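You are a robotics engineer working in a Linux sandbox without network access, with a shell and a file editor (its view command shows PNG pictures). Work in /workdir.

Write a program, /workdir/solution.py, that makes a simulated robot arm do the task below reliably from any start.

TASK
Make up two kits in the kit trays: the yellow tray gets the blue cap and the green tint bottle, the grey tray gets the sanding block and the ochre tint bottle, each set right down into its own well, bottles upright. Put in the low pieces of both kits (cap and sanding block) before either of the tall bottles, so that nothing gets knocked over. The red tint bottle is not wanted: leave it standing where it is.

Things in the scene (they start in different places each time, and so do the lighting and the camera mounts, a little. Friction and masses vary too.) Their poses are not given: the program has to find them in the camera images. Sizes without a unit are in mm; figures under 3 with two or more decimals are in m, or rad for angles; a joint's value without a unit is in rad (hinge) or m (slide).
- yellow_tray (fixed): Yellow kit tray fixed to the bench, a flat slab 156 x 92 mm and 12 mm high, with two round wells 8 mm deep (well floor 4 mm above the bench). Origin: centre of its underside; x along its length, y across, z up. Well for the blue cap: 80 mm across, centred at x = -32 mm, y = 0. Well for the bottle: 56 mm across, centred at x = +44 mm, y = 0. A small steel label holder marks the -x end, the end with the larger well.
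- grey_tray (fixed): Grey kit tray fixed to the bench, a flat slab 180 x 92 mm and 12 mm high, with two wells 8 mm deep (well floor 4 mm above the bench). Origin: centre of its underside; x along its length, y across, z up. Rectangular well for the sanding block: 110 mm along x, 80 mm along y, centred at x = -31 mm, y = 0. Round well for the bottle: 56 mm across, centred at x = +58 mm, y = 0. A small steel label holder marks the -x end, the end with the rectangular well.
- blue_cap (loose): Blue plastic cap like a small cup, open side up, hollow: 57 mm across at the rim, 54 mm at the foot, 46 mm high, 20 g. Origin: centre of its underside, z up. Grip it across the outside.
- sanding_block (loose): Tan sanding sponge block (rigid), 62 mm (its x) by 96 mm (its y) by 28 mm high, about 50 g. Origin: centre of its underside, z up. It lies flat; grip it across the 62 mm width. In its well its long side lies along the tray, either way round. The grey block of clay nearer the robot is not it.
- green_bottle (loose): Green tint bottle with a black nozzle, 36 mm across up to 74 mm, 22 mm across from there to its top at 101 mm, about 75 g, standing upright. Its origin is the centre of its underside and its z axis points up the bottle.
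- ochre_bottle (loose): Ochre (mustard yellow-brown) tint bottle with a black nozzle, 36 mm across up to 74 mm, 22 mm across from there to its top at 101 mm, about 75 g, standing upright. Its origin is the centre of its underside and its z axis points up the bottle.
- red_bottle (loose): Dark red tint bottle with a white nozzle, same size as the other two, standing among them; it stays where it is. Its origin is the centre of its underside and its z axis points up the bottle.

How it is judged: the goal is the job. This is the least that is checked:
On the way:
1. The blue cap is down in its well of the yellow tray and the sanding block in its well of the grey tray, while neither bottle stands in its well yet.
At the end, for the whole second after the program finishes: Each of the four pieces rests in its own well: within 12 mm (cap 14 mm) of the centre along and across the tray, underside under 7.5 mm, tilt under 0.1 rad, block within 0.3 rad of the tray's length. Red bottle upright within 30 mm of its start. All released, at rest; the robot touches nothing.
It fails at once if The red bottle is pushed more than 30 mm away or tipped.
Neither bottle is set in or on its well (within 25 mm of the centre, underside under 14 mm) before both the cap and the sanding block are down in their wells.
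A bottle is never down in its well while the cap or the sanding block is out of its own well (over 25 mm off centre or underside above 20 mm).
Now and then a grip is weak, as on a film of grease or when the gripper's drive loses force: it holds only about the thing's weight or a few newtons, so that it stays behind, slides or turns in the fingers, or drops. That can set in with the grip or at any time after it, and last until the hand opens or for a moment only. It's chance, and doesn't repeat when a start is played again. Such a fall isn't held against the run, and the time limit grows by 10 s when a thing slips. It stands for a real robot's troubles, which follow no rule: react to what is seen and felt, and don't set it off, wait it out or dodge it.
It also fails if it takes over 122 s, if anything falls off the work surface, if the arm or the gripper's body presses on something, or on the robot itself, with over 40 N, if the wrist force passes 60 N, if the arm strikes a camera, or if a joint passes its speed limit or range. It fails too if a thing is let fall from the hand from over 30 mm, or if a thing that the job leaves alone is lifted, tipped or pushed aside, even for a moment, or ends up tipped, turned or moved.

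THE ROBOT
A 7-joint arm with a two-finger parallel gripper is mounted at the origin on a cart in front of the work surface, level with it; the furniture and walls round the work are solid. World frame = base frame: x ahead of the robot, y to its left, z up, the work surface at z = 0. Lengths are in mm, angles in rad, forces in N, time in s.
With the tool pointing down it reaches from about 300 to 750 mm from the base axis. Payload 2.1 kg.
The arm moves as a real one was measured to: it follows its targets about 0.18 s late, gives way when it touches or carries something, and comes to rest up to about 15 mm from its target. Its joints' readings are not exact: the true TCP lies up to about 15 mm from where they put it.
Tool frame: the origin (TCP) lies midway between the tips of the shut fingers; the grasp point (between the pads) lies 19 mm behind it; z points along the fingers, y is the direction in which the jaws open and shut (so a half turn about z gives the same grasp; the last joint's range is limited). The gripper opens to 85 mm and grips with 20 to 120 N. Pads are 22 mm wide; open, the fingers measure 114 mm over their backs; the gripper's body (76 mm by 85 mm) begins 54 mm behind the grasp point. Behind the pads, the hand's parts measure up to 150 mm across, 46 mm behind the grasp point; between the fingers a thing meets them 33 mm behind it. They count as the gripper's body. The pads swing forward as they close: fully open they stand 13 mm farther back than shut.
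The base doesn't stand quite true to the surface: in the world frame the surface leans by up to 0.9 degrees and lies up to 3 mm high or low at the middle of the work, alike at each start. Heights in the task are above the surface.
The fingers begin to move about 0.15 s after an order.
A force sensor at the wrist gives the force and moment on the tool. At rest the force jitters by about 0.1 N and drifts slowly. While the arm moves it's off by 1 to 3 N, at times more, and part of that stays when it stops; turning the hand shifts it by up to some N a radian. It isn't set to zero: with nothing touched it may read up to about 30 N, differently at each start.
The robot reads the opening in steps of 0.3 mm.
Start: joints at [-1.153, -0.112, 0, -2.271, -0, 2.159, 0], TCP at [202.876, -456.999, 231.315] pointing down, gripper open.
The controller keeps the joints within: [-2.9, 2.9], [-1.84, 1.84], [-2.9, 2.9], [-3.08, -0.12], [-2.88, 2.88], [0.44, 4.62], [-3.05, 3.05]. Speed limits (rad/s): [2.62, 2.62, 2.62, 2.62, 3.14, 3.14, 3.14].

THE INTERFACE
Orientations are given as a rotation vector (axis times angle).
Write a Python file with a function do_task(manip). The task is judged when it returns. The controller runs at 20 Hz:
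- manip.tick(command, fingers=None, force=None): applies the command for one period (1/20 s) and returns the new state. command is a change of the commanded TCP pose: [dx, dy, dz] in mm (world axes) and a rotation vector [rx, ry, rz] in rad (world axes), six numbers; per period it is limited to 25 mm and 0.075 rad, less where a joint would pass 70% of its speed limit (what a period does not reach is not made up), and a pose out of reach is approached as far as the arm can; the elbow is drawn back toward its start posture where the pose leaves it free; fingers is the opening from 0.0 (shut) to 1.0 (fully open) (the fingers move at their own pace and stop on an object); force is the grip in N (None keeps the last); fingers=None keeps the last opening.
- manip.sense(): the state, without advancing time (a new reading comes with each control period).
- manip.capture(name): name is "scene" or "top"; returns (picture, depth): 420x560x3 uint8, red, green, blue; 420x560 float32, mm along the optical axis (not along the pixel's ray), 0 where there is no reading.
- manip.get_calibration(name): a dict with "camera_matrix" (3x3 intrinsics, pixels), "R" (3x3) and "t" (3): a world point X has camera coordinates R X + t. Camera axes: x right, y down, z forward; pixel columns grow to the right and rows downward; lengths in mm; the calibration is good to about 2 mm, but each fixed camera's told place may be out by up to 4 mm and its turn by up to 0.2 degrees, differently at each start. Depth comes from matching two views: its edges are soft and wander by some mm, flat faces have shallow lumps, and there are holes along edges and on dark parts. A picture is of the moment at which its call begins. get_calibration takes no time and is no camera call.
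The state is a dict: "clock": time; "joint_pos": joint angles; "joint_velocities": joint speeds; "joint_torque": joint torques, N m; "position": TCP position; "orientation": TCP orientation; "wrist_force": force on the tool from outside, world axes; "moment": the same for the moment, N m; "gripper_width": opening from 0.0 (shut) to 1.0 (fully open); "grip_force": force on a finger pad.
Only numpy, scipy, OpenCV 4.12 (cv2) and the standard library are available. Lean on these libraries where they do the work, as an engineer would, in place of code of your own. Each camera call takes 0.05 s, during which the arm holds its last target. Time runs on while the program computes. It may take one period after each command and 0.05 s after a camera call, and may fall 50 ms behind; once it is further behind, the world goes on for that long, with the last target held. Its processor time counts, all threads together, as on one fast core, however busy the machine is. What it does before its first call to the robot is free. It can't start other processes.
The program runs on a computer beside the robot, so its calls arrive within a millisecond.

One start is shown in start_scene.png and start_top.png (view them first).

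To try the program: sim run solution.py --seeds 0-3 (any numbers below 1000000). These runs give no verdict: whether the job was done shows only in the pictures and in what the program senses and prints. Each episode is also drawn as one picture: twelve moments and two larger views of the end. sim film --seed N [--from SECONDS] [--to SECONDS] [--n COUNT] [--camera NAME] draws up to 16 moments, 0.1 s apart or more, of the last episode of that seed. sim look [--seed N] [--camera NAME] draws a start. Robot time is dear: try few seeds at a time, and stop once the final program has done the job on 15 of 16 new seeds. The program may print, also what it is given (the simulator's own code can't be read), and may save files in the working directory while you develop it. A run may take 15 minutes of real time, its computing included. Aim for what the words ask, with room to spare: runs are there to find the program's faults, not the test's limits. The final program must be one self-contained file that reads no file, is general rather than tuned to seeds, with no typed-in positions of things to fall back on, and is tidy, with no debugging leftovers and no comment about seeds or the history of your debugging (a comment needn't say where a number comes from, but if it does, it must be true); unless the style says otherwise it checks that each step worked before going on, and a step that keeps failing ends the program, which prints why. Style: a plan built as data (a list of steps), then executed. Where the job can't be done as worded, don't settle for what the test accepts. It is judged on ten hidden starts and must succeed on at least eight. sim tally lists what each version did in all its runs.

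View /workdir/start_scene.png

View /workdir/start_top.png

```bash
cd /workdir; ls -la; sim --help; sim run --help; sim look --help; sim film --help; python3 -V; nproc
```

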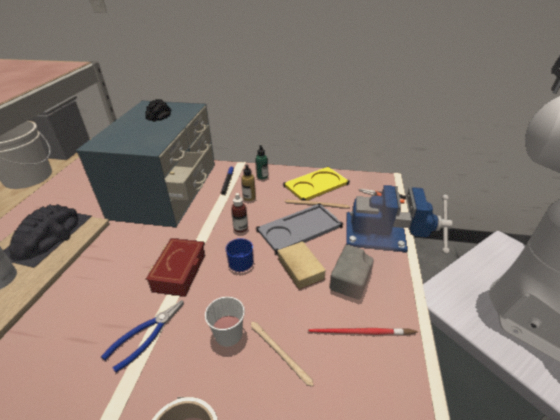

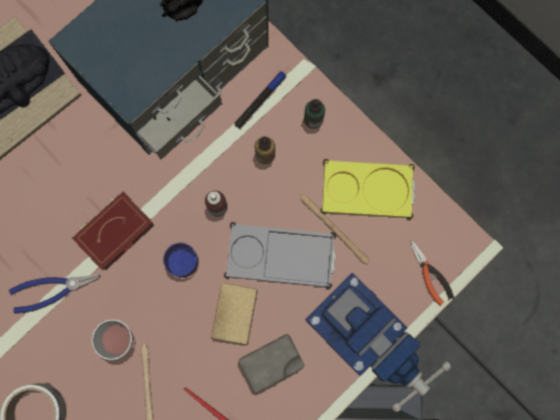

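```text
total 632
drwxr-xr-x  3 agent agent   4096 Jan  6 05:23 .
drwxr-xr-x 23 root  root    4096 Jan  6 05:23 ..
drwxr-xr-x  2 agent agent   4096 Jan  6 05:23 pics
-rw-r--r--  1 agent agent 341536 Jan  1  1970 start_scene.png
-rw-r--r--  1 agent agent 289919 Jan  1  1970 start_top.png
usage: sim [-h] {run,look,film,tally} ...

positional arguments:
  {run,look,film,tally}

options:
  -h, --help            show this help message and exit
usage: sim run [-h] [--seeds SEEDS] [--film] program

positional arguments:
  program

options:
  -h, --help     show this help message and exit
  --seeds SEEDS
  --film
usage: sim look [-h] [--seed SEED] [--camera CAMERA]

options:
  -h, --help       show this help message and exit
  --seed SEED
  --camera CAMERA
usage: sim film [-h] [--seed SEED] [--from START] [--to STOP] [--n N]
                [--camera CAMERA]

options:
  -h, --help       show this help message and exit
  --seed SEED
  --from START
  --to STOP
  --n N
  --camera CAMERA
Python 3.13.15
4
```

```bash
cd /workdir; mkdir -p data; cat > grab.py <<'E'
import numpy as np, pickle, time, os
def do_task(manip):
    d={}
    for n in ("scene","top"):
        d[n]=[manip.capture(n) for _ in range(3)]
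        d[n+"_cal"]=manip.get_calibration(n)
    d["s"]=manip.sense()
    k=len(os.listdir("data"))
    pickle.dump(d,open("data/g%d_%d.pkl"%(int(time.time()*10)%10000000,os.getpid()),"wb"))
    print(d["s"],d["top_cal"],d["scene_cal"])
E
time sim run grab.py --seeds 0-7; ls -la data pics; sim tally
```

```text
seed 0: ran (1.6 s)
  peaks (forces smoothed over 0.04 s; joint_speed as a share of its limit): {'wrist_N': 0.07, 'joint_speed': 0.0}
  printed:
    {'clock': 0.3, 'joint_pos': array([-1.15299818e+00, -1.12582190e-01,  3.56510862e-05, -2.26995487e+00,
           -1.55565256e-05,  2.15908337e+00, -1.70698269e-05]), 'joint_velocities': array([ 0.00041506, -0.00135725, -0.00044573,  0.00042577, -0.00026295,
            0.00028612,  0.00203565]), 'joint_torque': array([ -0.1171588 , -26.45018419,  -0.2318875 ,  22.67032291,
             0.66018563,   2.33324617,   0.17249271]), 'position': array([ 203.06298341, -457.38125276,  232.17926173]), 'orientation': array([ 2.63309418e+00, -1.71186074e+00,  2.23764835e-03]), 'wrist_force': array([  4.57192787,   8.95115853, -15.00284388]), 'moment': array([ 0.27962306, -0.01775766,  0.08058079]), 'grip_force': 0.0, 'gripper_width': 1.0007728337236534} {'camera_matrix': array([[767.60822911,   0.        , 280.19367431],
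           [  0.        , 767.60822911, 199.35776542],
           [  0.        ,   0.        ,   1.        ]]), 'R': array([[ 0.00402306, -0.9999889 , -0.00245168],
           [-0.98477875, -0.00353582, -0.17377663],
           [ 0.17376603,  0.00311348, -0.98478204]]), 't': array([ 240.38409003,  511.1829648 , 1260.81731694])} {'camera_matrix': array([[347.15051844,   0.        , 276.68088368],
           [  0.        , 347.15051844, 208.5229952 ],
           [  0.        ,   0.        ,   1.        ]]), 'R': array([[-0.57758446, -0.81584681, -0.02811014],
           [-0.45578046,  0.35085812, -0.81802369],
           [ 0.67724468, -0.45966571, -0.57449723]]), 't': array([451.34748184, 172.89895822, 620.7417942 ])}
seed 1: ran (1.6 s)
  peaks (forces smoothed over 0.04 s; joint_speed as a share of its limit): {'wrist_N': 0.07, 'joint_speed': 0.0}
  printed:
    {'clock': 0.3, 'joint_pos': array([-1.15301134e+00, -1.12630970e-01,  4.18948614e-05, -2.26997730e+00,
           -2.75475928e-05,  2.15908845e+00,  3.06538531e-05]), 'joint_velocities': array([-4.66167561e-04,  1.23757310e-04, -7.53717318e-05, -1.84029618e-04,
           -4.43637413e-05,  1.19209520e-03,  8.05352574e-04]), 'joint_torque': array([ -0.10630969, -26.45722266,  -0.22408259,  22.65969615,
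             0.66097488,   2.33527382,   0.17844574]), 'position': array([ 203.05643194, -457.38069502,  232.19394128]), 'orientation': array([ 2.63303120e+00, -1.71190975e+00,  2.26990470e-03]), 'wrist_force': array([ 1.17156134, -8.61071184, -3.83343687]), 'moment': array([ 0.01578883, -0.00664141,  0.01231586]), 'grip_force': 0.0, 'gripper_width': 1.0007728337236534} {'camera_matrix': array([[767.60822911,   0.        , 280.19367431],
           [  0.        , 767.60822911, 199.35776542],
           [  0.        ,   0.        ,   1.        ]]), 'R': array([[-1.91922702e-02, -9.99815780e-01,  2.48944714e-04],
           [-9.88598559e-01,  1.89397526e-02, -1.49379297e-01],
           [ 1.49347063e-01, -3.11303421e-03, -9.88779937e-01]]), 't': array([ 231.94100258,  476.44167049, 1271.25450587])} {'camera_matrix': array([[347.15051844,   0.        , 276.68088368],
           [  0.        , 347.15051844, 208.5229952 ],
           [  0.        ,   0.        ,   1.        ]]), 'R': array([[-0.53788682, -0.84296423, -0.00943769],
           [-0.47945729,  0.31510662, -0.81904122],
           [ 0.69339634, -0.43602651, -0.57365704]]), 't': array([484.35906944, 198.28161208, 607.443758  ])}
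seed 2: ran (1.6 s)
  peaks (forces smoothed over 0.04 s; joint_speed as a share of its limit): {'wrist_N': 0.07, 'joint_speed': 0.0}
  printed:
    {'clock': 0.3, 'joint_pos': array([-1.15302122e+00, -1.12596519e-01,  4.93285988e-05, -2.26996050e+00,
           -7.23167218e-06,  2.15905961e+00,  1.47191100e-05]), 'joint_velocities': array([ 9.31945466e-05,  8.27758732e-05,  4.52302867e-04, -1.27521845e-04,
           -3.06382908e-04,  7.65711016e-04,  1.03448722e-03]), 'joint_torque': array([ -0.10668269, -26.45199195,  -0.23550371,  22.65302265,
             0.67941317,   2.3357299 ,   0.17548447]), 'position': array([ 203.05684076, -457.37566443,  232.18177519]), 'orientation': array([ 2.63306563e+00, -1.71192805e+00,  2.22246771e-03]), 'wrist_force': array([ -0.32187599,  -3.32204168, -12.9212344 ]), 'moment': array([ 0.09373455, -0.18829349,  0.04344646]), 'grip_force': 0.0, 'gripper_width': 1.0007728337236534} {'camera_matrix': array([[767.60822911,   0.        , 280.19367431],
           [  0.        , 767.60822911, 199.35776542],
           [  0.        ,   0.        ,   1.        ]]), 'R': array([[-0.0287412 , -0.99951353, -0.01210972],
           [-0.98530377,  0.0303691 , -0.16808982],
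           [ 0.16837582,  0.00710065, -0.9856973 ]]), 't': array([ 244.19398485,  487.12657176, 1288.26528222])} {'camera_matrix': array([[347.15051844,   0.        , 276.68088368],
           [  0.        , 347.15051844, 208.5229952 ],
           [  0.        ,   0.        ,   1.        ]]), 'R': array([[-0.55043231, -0.83487289, -0.00339511],
           [-0.48220412,  0.32123198, -0.81503938],
           [ 0.6815449 , -0.44698687, -0.57939561]]), 't': array([448.37323429, 194.08888595, 624.06980269])}
seed 3: ran (1.6 s)
  peaks (forces smoothed over 0.04 s; joint_speed as a share of its limit): {'wrist_N': 0.07, 'joint_speed': 0.0}
  printed:
    {'clock': 0.3, 'joint_pos': array([-1.15300820e+00, -1.12566209e-01,  1.66562337e-05, -2.26997027e+00,
            2.75826909e-06,  2.15908161e+00, -6.09665279e-06]), 'joint_velocities': array([ 0.00027603,  0.00045886, -0.00094347, -0.00089428, -0.0014485 ,
           -0.00039126,  0.00101447]), 'joint_torque': array([ -0.10962439, -26.45391526,  -0.25563523,  22.66054427,
             0.67302074,   2.34507028,   0.18499252]), 'position': array([ 203.04954868, -457.37777589,  232.1641234 ]), 'orientation': array([ 2.63307872e+00, -1.71194438e+00,  2.20892797e-03]), 'wrist_force': array([4.13028907, 0.15308269, 0.52443369]), 'moment': array([ 0.00746142, -0.05533274,  0.02587314]), 'grip_force': 0.0, 'gripper_width': 1.0007728337236534} {'camera_matrix': array([[767.60822911,   0.        , 280.19367431],
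           [  0.        , 767.60822911, 199.35776542],
           [  0.        ,   0.        ,   1.        ]]), 'R': array([[-0.01242753, -0.99986553, -0.01069986],
           [-0.98759391,  0.01394878, -0.15640876],
           [ 0.15653697,  0.00862334, -0.98763445]]), 't': array([ 237.57073211,  490.11721598, 1286.75278684])} {'camera_matrix': array([[347.15051844,   0.        , 276.68088368],
           [  0.        , 347.15051844, 208.5229952 ],
           [  0.        ,   0.        ,   1.        ]]), 'R': array([[-0.5267234 , -0.8499077 ,  0.01481077],
           [-0.4969545 ,  0.29375415, -0.81654438],
           [ 0.68963663, -0.43745331, -0.57709264]]), 't': array([463.926604  , 214.40857777, 619.10811298])}
seed 4: ran (1.6 s)
  peaks (forces smoothed over 0.04 s; joint_speed as a share of its limit): {'wrist_N': 0.07, 'joint_speed': 0.0}
  printed:
    {'clock': 0.3, 'joint_pos': array([-1.15303146e+00, -1.12584268e-01,  3.53920797e-05, -2.26997180e+00,
           -9.57897669e-06,  2.15908155e+00, -2.60791171e-07]), 'joint_velocities': array([ 2.72396181e-04,  1.13649802e-03, -1.17951950e-04, -1.83343312e-04,
            3.77699820e-05,  6.98367421e-05,  1.64890083e-03]), 'joint_torque': array([ -0.10436159, -26.454025  ,  -0.23974904,  22.65985195,
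             0.65504435,   2.34325827,   0.18246533]), 'position': array([ 203.04562203, -457.38077973,  232.1724584 ]), 'orientation': array([ 2.63305938e+00, -1.71193861e+00,  2.21999240e-03]), 'wrist_force': array([-10.55286449,  -1.06811614,  -3.11661511]), 'moment': array([-0.05268945,  0.28773562,  0.08260405]), 'grip_force': 0.0, 'gripper_width': 1.0007728337236534} {'camera_matrix': array([[767.60822911,   0.        , 280.19367431],
           [  0.        , 767.60822911, 199.35776542],
           [  0.        ,   0.        ,   1.        ]]), 'R': array([[-0.03125536, -0.99951075, -0.00116577],
           [-0.98398739,  0.03097466, -0.17552603],
           [ 0.17547626, -0.00433903, -0.9844741 ]]), 't': array([ 235.75895414,  508.47801841, 1255.53892579])} {'camera_matrix': array([[347.15051844,   0.        , 276.68088368],
           [  0.        , 347.15051844, 208.5229952 ],
           [  0.        ,   0.        ,   1.        ]]), 'R': array([[-5.57243785e-01, -8.30348695e-01,  6.38948057e-04],
           [-4.88921724e-01,  3.27491320e-01, -8.08520243e-01],
           [ 6.71144478e-01, -4.50855276e-01, -5.88468019e-01]]), 't': array([470.4332744 , 197.97582511, 638.16943025])}
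seed 5: ran (1.6 s)
  peaks (forces smoothed over 0.04 s; joint_speed as a share of its limit): {'wrist_N': 0.07, 'joint_speed': 0.0}
  printed:
    {'clock': 0.3, 'joint_pos': array([-1.15300641e+00, -1.12615164e-01,  4.69082650e-05, -2.27000167e+00,
           -1.18038388e-05,  2.15911660e+00,  1.15965175e-05]), 'joint_velocities': array([ 3.61277288e-05,  6.42454985e-05,  7.23249942e-06,  1.66538768e-04,
           -3.66376201e-04,  9.20139284e-04,  2.13289151e-03]), 'joint_torque': array([ -0.09067651, -26.45030057,  -0.23884043,  22.65879646,
             0.66030259,   2.32624994,   0.17888499]), 'position': array([ 203.06192627, -457.37383458,  232.17745962]), 'orientation': array([ 2.63306283e+00, -1.71189241e+00,  2.26480654e-03]), 'wrist_force': array([  1.99908424, -10.55554284,  -2.05410798]), 'moment': array([-0.71911681, -0.07152351, -0.29219157]), 'grip_force': 0.0, 'gripper_width': 1.0007728337236534} {'camera_matrix': array([[767.60822911,   0.        , 280.19367431],
           [  0.        , 767.60822911, 199.35776542],
           [  0.        ,   0.        ,   1.        ]]), 'R': array([[-1.82989188e-02, -9.99823820e-01, -4.18081297e-03],
           [-9.83400239e-01,  1.87530097e-02, -1.80477963e-01],
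           [ 1.80524570e-01,  8.08860866e-04, -9.83570143e-01]]), 't': array([ 236.14820903,  497.09502121, 1285.36325112])} {'camera_matrix': array([[347.15051844,   0.        , 276.68088368],
           [  0.        , 347.15051844, 208.5229952 ],
           [  0.        ,   0.        ,   1.        ]]), 'R': array([[-0.54429305, -0.83874102, -0.01608063],
           [-0.44738756,  0.30643659, -0.84020294],
           [ 0.70964036, -0.45012235, -0.5420336 ]]), 't': array([486.87243447, 207.6983531 , 609.99536127])}
seed 6: ran (1.6 s)
  peaks (forces smoothed over 0.04 s; joint_speed as a share of its limit): {'wrist_N': 0.07, 'joint_speed': 0.0}
  printed:
    {'clock': 0.3, 'joint_pos': array([-1.15298730e+00, -1.12588036e-01,  4.59172066e-05, -2.26998902e+00,
           -8.48619921e-06,  2.15907753e+00, -5.95789060e-07]), 'joint_velocities': array([ 0.00034614, -0.00034507, -0.00069942, -0.0001983 ,  0.0001469 ,
           -0.00037679,  0.00171632]), 'joint_torque': array([ -0.11020124, -26.4537296 ,  -0.22734568,  22.65644823,
             0.6570005 ,   2.33073376,   0.17564713]), 'position': array([ 203.06741267, -457.36230029,  232.16617261]), 'orientation': array([ 2.63311374e+00, -1.71187216e+00,  2.19680990e-03]), 'wrist_force': array([-4.85647882, 11.77218162,  1.39569535]), 'moment': array([ 0.36498   ,  0.17921983, -0.36095046]), 'grip_force': 0.0, 'gripper_width': 1.0007728337236534} {'camera_matrix': array([[767.60822911,   0.        , 280.19367431],
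           [  0.        , 767.60822911, 199.35776542],
           [  0.        ,   0.        ,   1.        ]]), 'R': array([[ 0.02286383, -0.99971468, -0.006914  ],
           [-0.98604005, -0.02140908, -0.16512621],
           [ 0.16493107,  0.0105929 , -0.98624821]]), 't': array([ 209.66129459,  494.08209689, 1289.02720982])} {'camera_matrix': array([[347.15051844,   0.        , 276.68088368],
           [  0.        , 347.15051844, 208.5229952 ],
           [  0.        ,   0.        ,   1.        ]]), 'R': array([[-0.56931097, -0.82179595, -0.02316116],
           [-0.4608046 ,  0.34230663, -0.81883166],
           [ 0.68084076, -0.45549708, -0.57356627]]), 't': array([484.82935977, 198.10336308, 633.03416423])}
seed 7: ran (1.6 s)
  peaks (forces smoothed over 0.04 s; joint_speed as a share of its limit): {'wrist_N': 0.07, 'joint_speed': 0.0}
  printed:
    {'clock': 0.3, 'joint_pos': array([-1.15298195e+00, -1.12590463e-01,  2.24292419e-05, -2.26996089e+00,
            7.23069673e-06,  2.15908063e+00,  3.50649763e-05]), 'joint_velocities': array([ 6.68210745e-05, -6.83526367e-04, -4.32763140e-04,  4.20744257e-04,
           -1.40595873e-03, -1.47962897e-03,  1.11726987e-03]), 'joint_torque': array([ -0.10988537, -26.4493858 ,  -0.23301618,  22.64394411,
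             0.67710363,   2.32737104,   0.17504612]), 'position': array([ 203.06736897, -457.37658559,  232.18042697]), 'orientation': array([ 2.63305601e+00, -1.71195143e+00,  2.25456966e-03]), 'wrist_force': array([ 2.4316238 , -8.41716821,  1.04593006]), 'moment': array([-0.19665439, -0.0659972 , -0.08365416]), 'grip_force': 0.0, 'gripper_width': 1.0007728337236534} {'camera_matrix': array([[767.60822911,   0.        , 280.19367431],
           [  0.        , 767.60822911, 199.35776542],
           [  0.        ,   0.        ,   1.        ]]), 'R': array([[-0.01651854, -0.99966185,  0.02008312],
           [-0.98774244,  0.01319692, -0.15553367],
           [ 0.15521604, -0.02240614, -0.98762642]]), 't': array([ 214.90368377,  486.76625434, 1268.66446979])} {'camera_matrix': array([[347.15051844,   0.        , 276.68088368],
           [  0.        , 347.15051844, 208.5229952 ],
           [  0.        ,   0.        ,   1.        ]]), 'R': array([[-0.54718119, -0.83684856, -0.0166505 ],
           [-0.44030401,  0.30470089, -0.84456483],
           [ 0.71184628, -0.45479871, -0.53519437]]), 't': array([457.25444664, 206.13527126, 611.44378086])}
8 run
data:
total 77224
drwxr-xr-x 2 agent agent    4096 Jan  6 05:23 .
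drwxr-xr-x 4 agent agent    4096 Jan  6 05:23 ..
-rw-r--r-- 1 agent agent 9880414 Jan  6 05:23 g2130292_867.pkl
-rw-r--r-- 1 agent agent 9880414 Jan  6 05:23 g2130293_868.pkl
-rw-r--r-- 1 agent agent 9880414 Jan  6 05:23 g2130294_866.pkl
-rw-r--r-- 1 agent agent 9880414 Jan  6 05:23 g2130295_864.pkl
-rw-r--r-- 1 agent agent 9880414 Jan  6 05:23 g2130359_903.pkl
-rw-r--r-- 1 agent agent 9880414 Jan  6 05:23 g2130361_901.pkl
-rw-r--r-- 1 agent agent 9880414 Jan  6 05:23 g2130361_907.pkl
-rw-r--r-- 1 agent agent 9880414 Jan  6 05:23 g2130370_910.pkl

pics:
total 8
drwxr-xr-x 2 agent agent 4096 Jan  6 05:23 .
drwxr-xr-x 4 agent agent 4096 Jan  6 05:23 ..
version 1, grab.py: 8 runs, on seeds 0-7; peak wrist force 0 N, highest fall 0 mm, largest shift of a thing to be left alone 0 mm
The program as it stands hasn't run.

real	0m15.561s
user	0m0.029s
sys	0m0.003s
```

```bash
cd /workdir; cat > v1.py <<'E'
import numpy as np, pickle, glob, cv2
D=[pickle.load(open(f,'rb')) for f in sorted(glob.glob('data/g*.pkl'))]
for n in('top','scene'):
    ims=[d[n][0][0][:,:,::-1] for d in D]
    cv2.imwrite(f'pics/all_{n}.png',np.vstack([np.hstack(ims[i:i+3]+[ims[0]*0]*(3-len(ims[i:i+3]))) for i in (0,3,6)]))
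def cloud(dep,c):
    K=c['camera_matrix'];v,u=np.mgrid[:420,:560]
    P=np.stack([(u-K[0,2])/K[0,0]*dep,(v-K[1,2])/K[1,1]*dep,dep],-1)
    return (P-c['t'])@c['R']
if __name__=='__main__':
  d=D[0];o=[]
  for n in('top','scene'):
    P=cloud(d[n][0][1],d[n+'_cal']);print(-d[n+'_cal']['R'].T@d[n+'_cal']['t'])
    h=cv2.applyColorMap(np.clip((P[...,2]+10)*4,0,255).astype('u1'),cv2.COLORMAP_TURBO);h[d[n][0][1]==0]=0
    o.append(np.hstack([d[n][0][0][:,:,::-1],h]))
    a,b=d[n][0][1],d[n][1][1];m=(a>0)&(b>0);print(np.percentile(abs(a-b)[m],[50,90,99]), np.abs(d[n][0][0].astype(int)-d[n][1][0]).mean())
  cv2.imwrite('pics/h.png',cv2.resize(np.vstack(o),None,fx=1.7,fy=1.7,interpolation=cv2.INTER_NEAREST))
E
python3 v1.py
```

View /workdir/pics/all_top.png

View /workdir/pics/h.png

View /workdir/pics/all_scene.png

```text
[ 270.07336002  220.13407949 1354.67774905]
[ 3.546875   10.66625977 23.20792236] 0.8511167800453515
[-84.94201759 590.93811153 521.29566803]
[ 1.91452026  7.62608643 16.00223022] 1.7005711451247165
```

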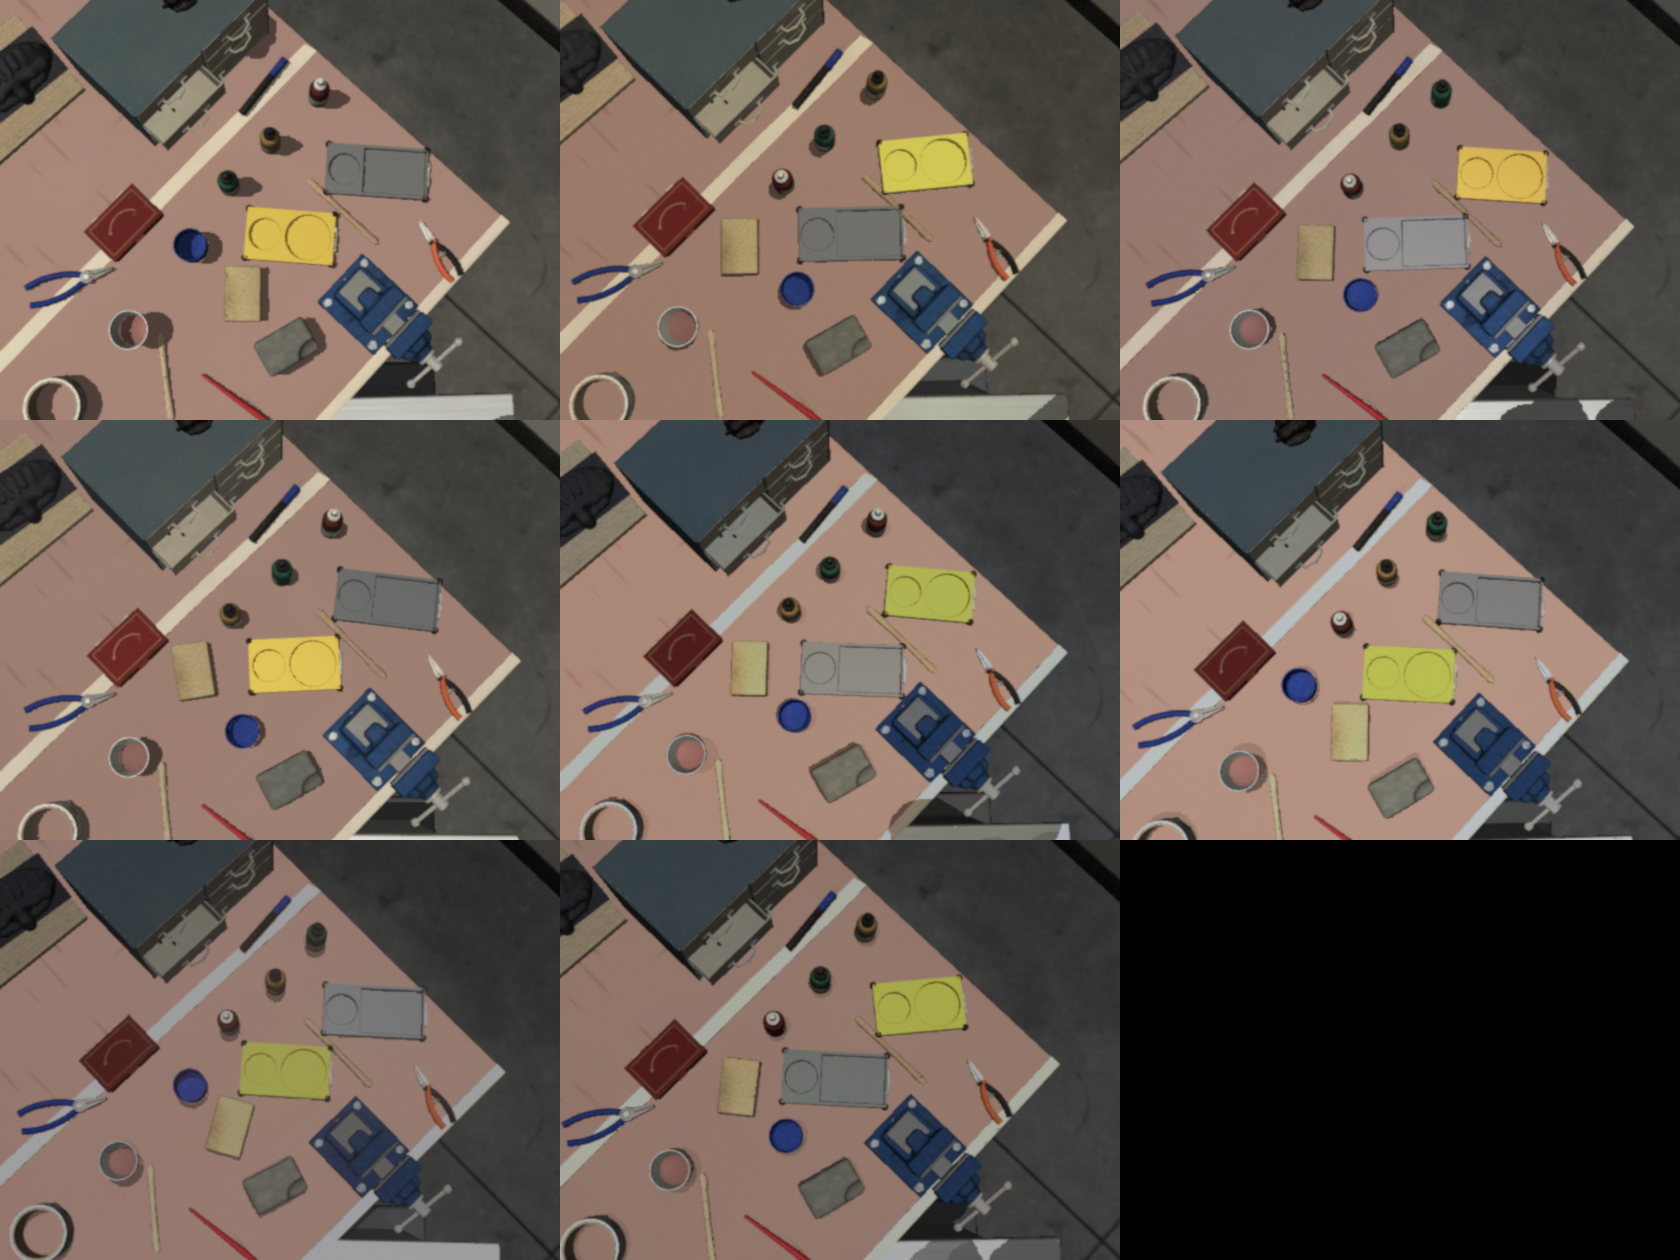

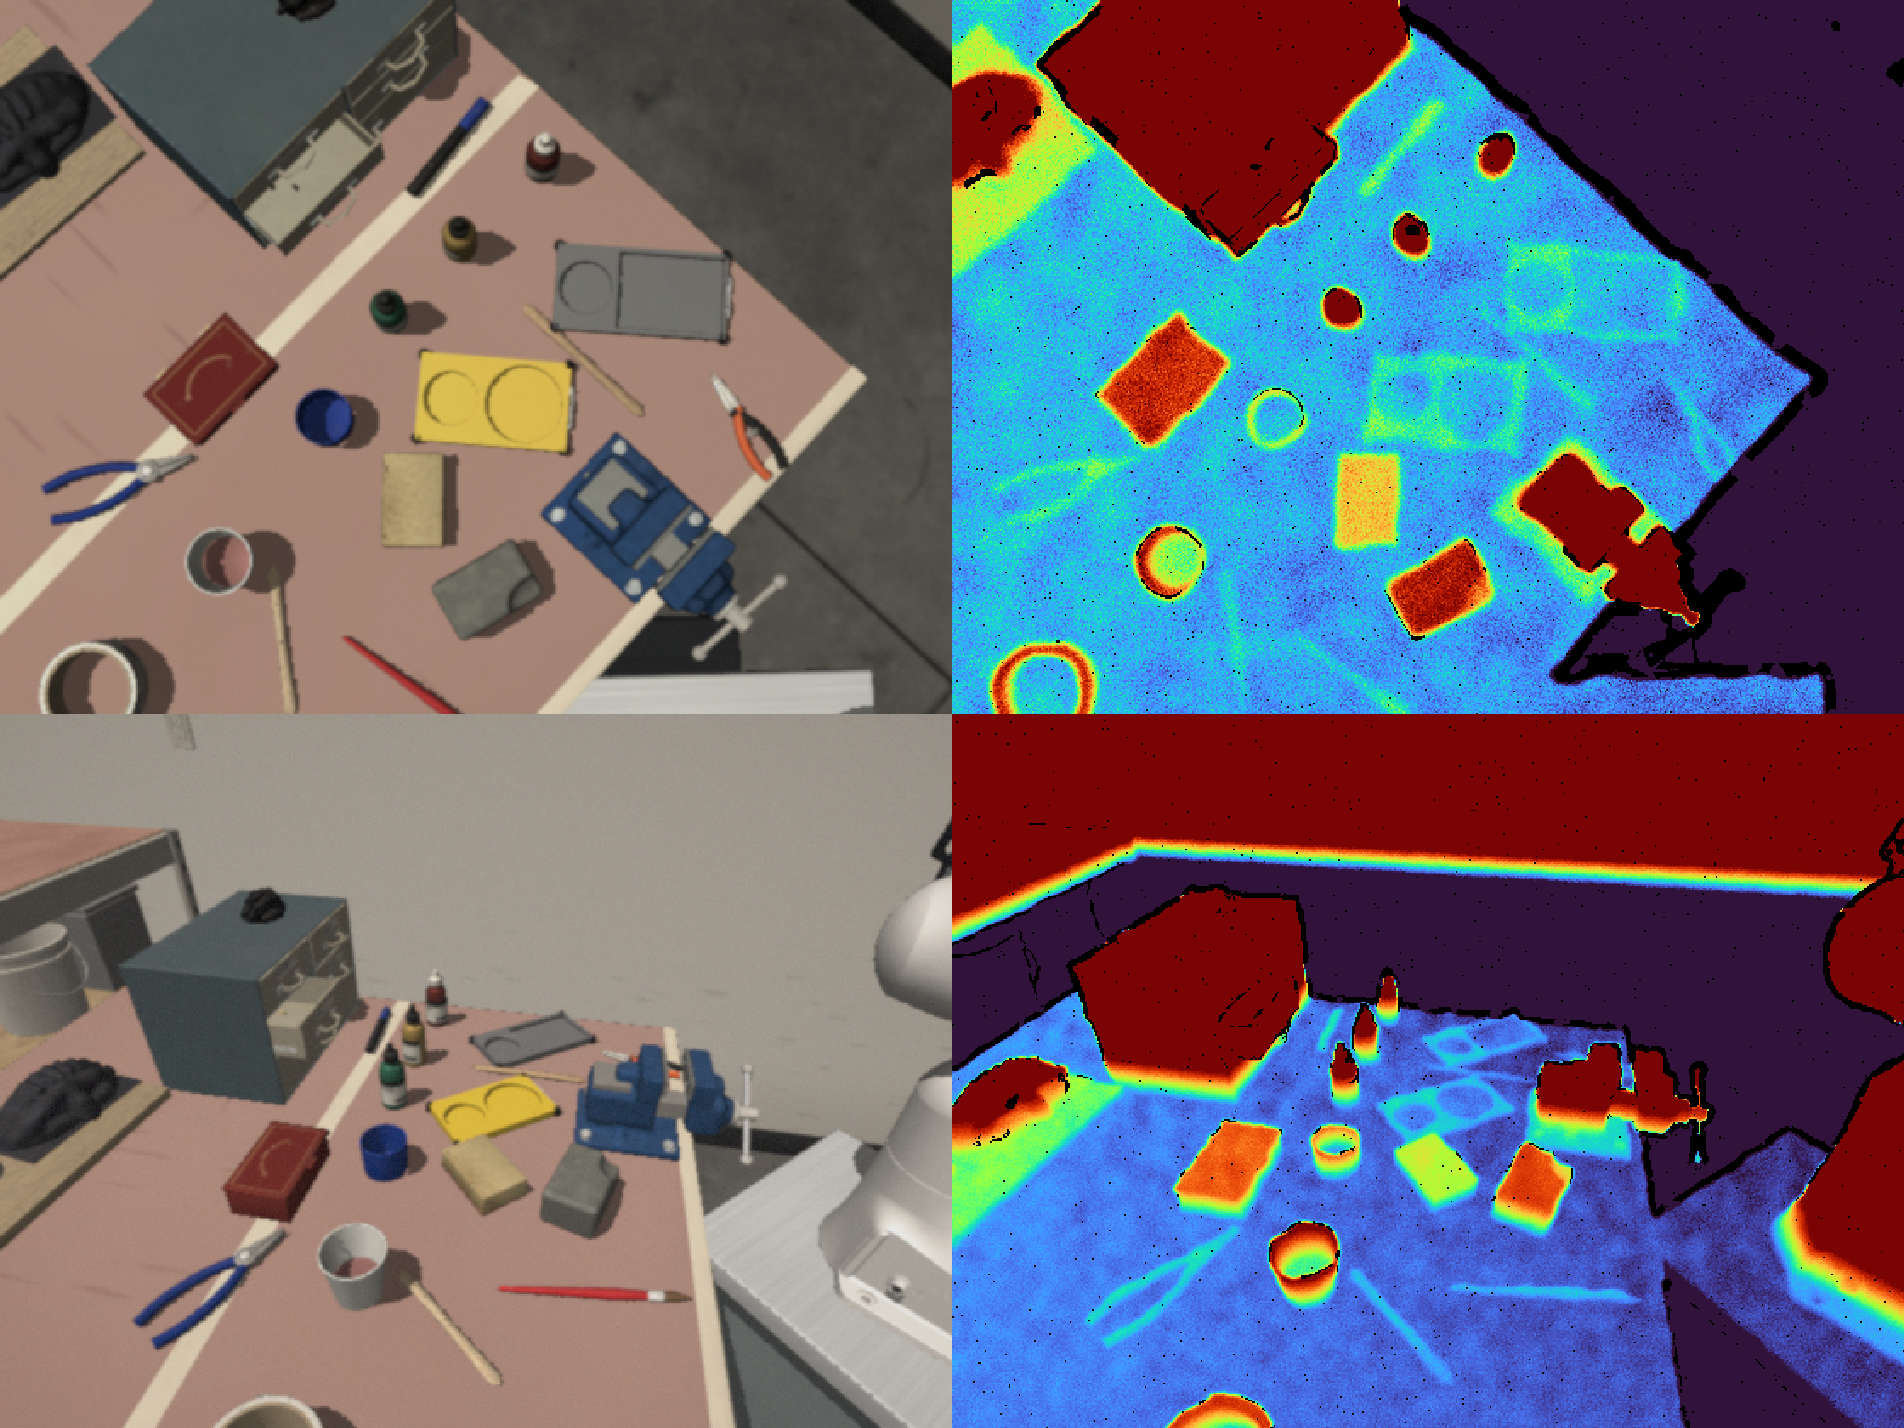

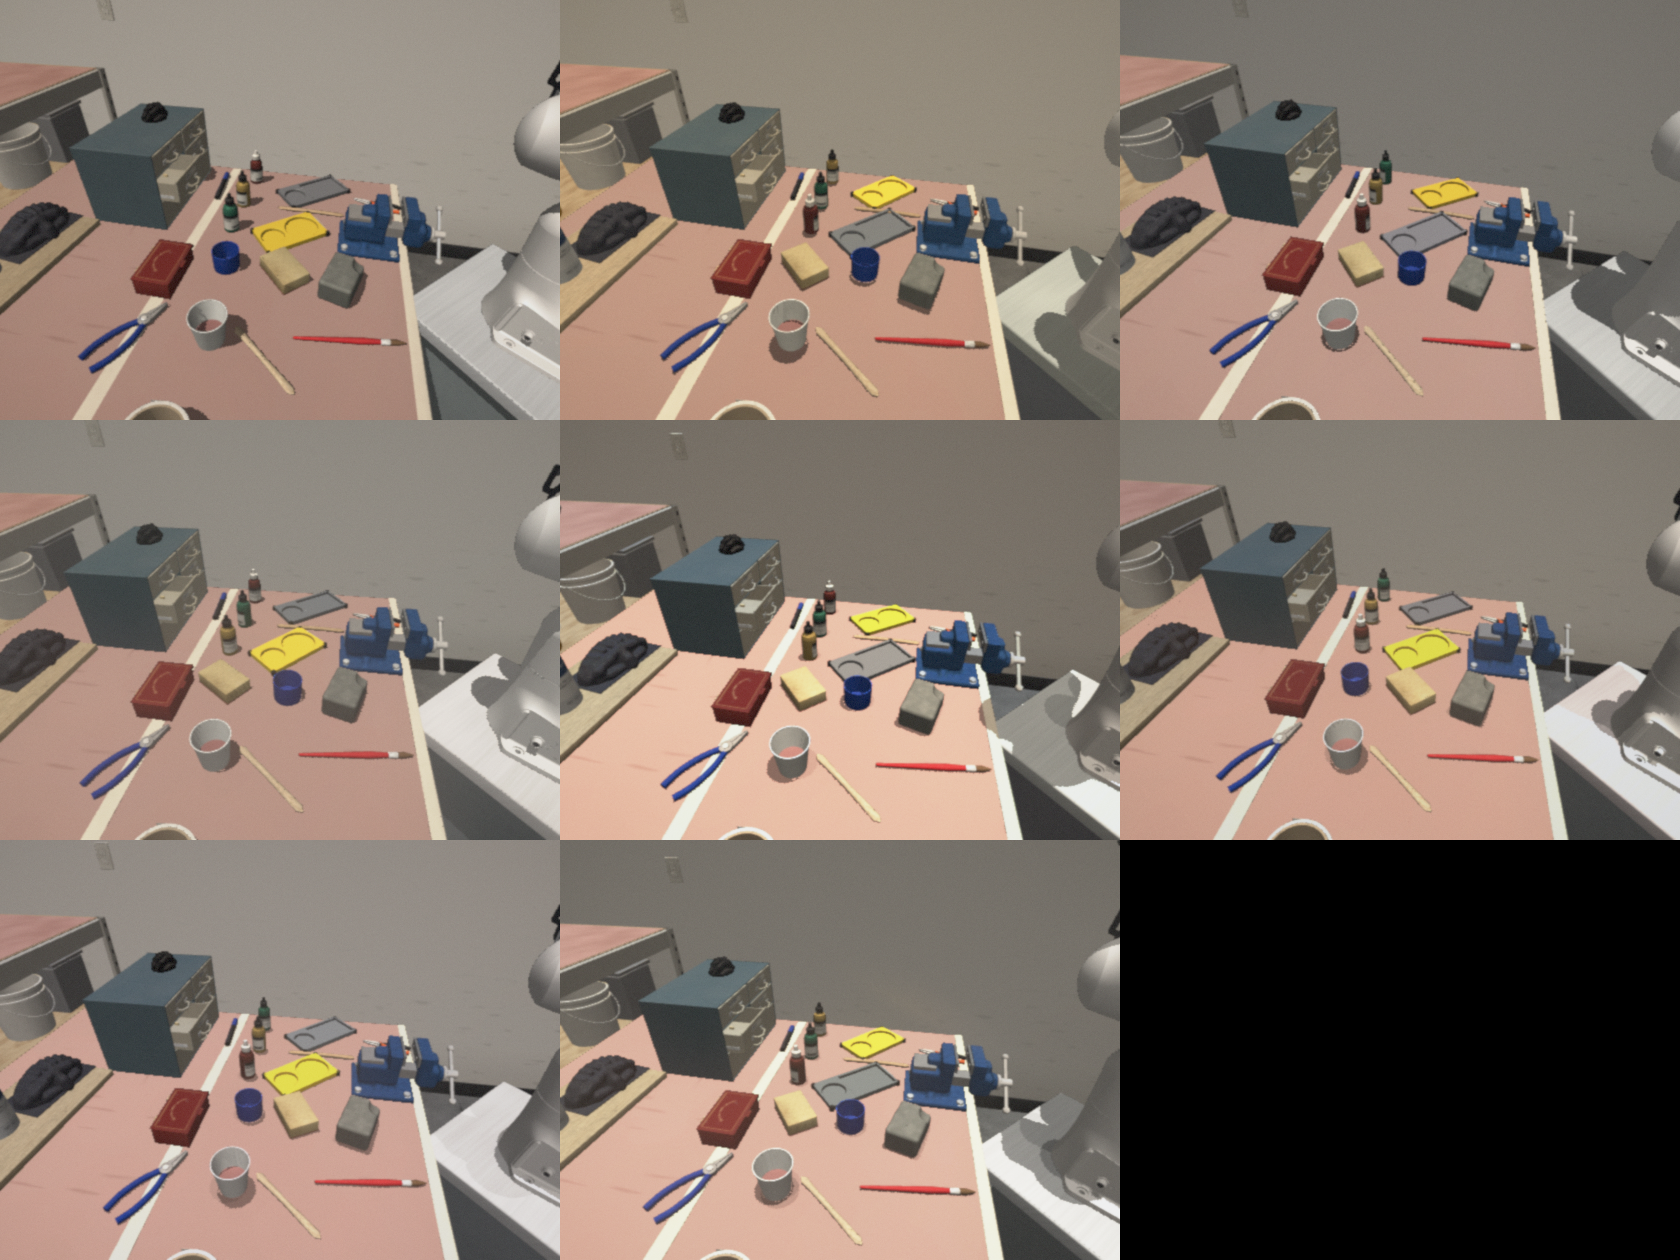

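```bash
cd /workdir; cat > v2.py <<'E'
from v1 import *
d=D[1]
def ortho(img,c,z,x0=150,x1=850,y0=-150,y1=550,s=0.5):
    X,Y=np.meshgrid(np.arange(x1,x0,-s),np.arange(y1,y0,-s),indexing='ij')
    P=np.stack([X,Y,X*0+z],-1)@c['R'].T+c['t'];uv=P@c['camera_matrix'].T;uv=(uv[...,:2]/uv[...,2:]).astype('f4')
    return cv2.remap(img,uv,None,cv2.INTER_CUBIC)
o=ortho(d['top'][0][0][:,:,::-1].copy(),d['top_cal'],12)
for x in range(200,850,100): cv2.line(o,(0,(850-x)*2),(1400,(850-x)*2),(255,255,255));cv2.putText(o,f'x{x}',(0,(850-x)*2),0,.6,(0,255,0))
for y in range(-100,550,100): cv2.line(o,((550-y)*2,0),((550-y)*2,1400),(255,255,255));cv2.putText(o,f'y{y}',((550-y)*2,20),0,.6,(0,255,0))
cv2.imwrite('pics/o.png',o)
for d in D:
  for n in ('top','scene'):
    dep=np.median([a[1] for a in d[n]],0);P=cloud(dep,d[n+'_cal']).reshape(-1,3)
    m=(dep.ravel()>0)&(P[:,0]>250)&(P[:,0]<750)&(P[:,1]>-50)&(P[:,1]<500)&(abs(P[:,2])<20);Q=P[m]
    A=np.c_[Q[:,:2]-[480,200],np.ones(len(Q))];k=np.ones(len(Q),bool)
    for t in (12,8,5,4,4,4):
        w=np.linalg.lstsq(A[k],Q[k,2],rcond=None)[0];k=abs(A@w-Q[:,2])<t
    print(n,w.round(4),end='  ')
  print()
d=D[1];P=cloud(np.median([a[1] for a in d['top']],0),d['top_cal'])
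for name,(u,v) in dict(vise=(385,320),vise2=(405,340),vise3=(355,290),cab=(150,50),drawer=(190,110),clay=(278,345),box=(115,215),cup=(118,310)).items():
    print(name,P[v,u].round(),np.percentile(P[v-12:v+12,u-12:u+12,2][P[v-12:v+12,u-12:u+12,2]<900],95))
E
python3 v2.py
```

View /workdir/pics/o.png

```text
top [0.0041 0.0046 3.9751]  scene [ 0.0031  0.0044 -2.6744]  
top [-1.000e-04  3.200e-03 -5.731e-01]  scene [ 0.0032  0.0046 -0.3353]  
top [-0.0027 -0.0011  0.2127]  scene [ 2.9000e-03 -2.9000e-03  3.3773e+00]  
top [1.200e-03 2.500e-03 4.603e+00]  scene [-8.0000e-04  4.3000e-03  2.1884e+00]  
top [-6.0000e-04  2.1000e-03 -4.7946e+00]  scene [ 1.1000e-03 -6.0000e-04  2.3533e+00]  
top [ 0.0000e+00  1.7000e-03 -4.9772e+00]  scene [-2.0000e-04 -8.0000e-04  2.3983e+00]  
top [4.4000e-03 1.1000e-03 4.8851e+00]  scene [3.8000e-03 1.5000e-03 4.8448e+00]  
top [ 0.0054  0.0041 -3.7566]  scene [ 3.0000e-04  1.7000e-03 -1.0571e+00]  
vise [275.  58.  76.] 110.91842394143154
vise2 [244.  32. 107.] 110.69276483460219
vise3 [324. 105.  83.] 97.51118924276138
cab [692. 419. 196.] 198.59986275671648
drawer [627. 370.  86.] 126.124204080213
clay [237. 231.  43.] 49.771590890144424
box [458. 501.  46.] 48.38254003965606
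cup [300. 497.  32.] 41.737146785505
```

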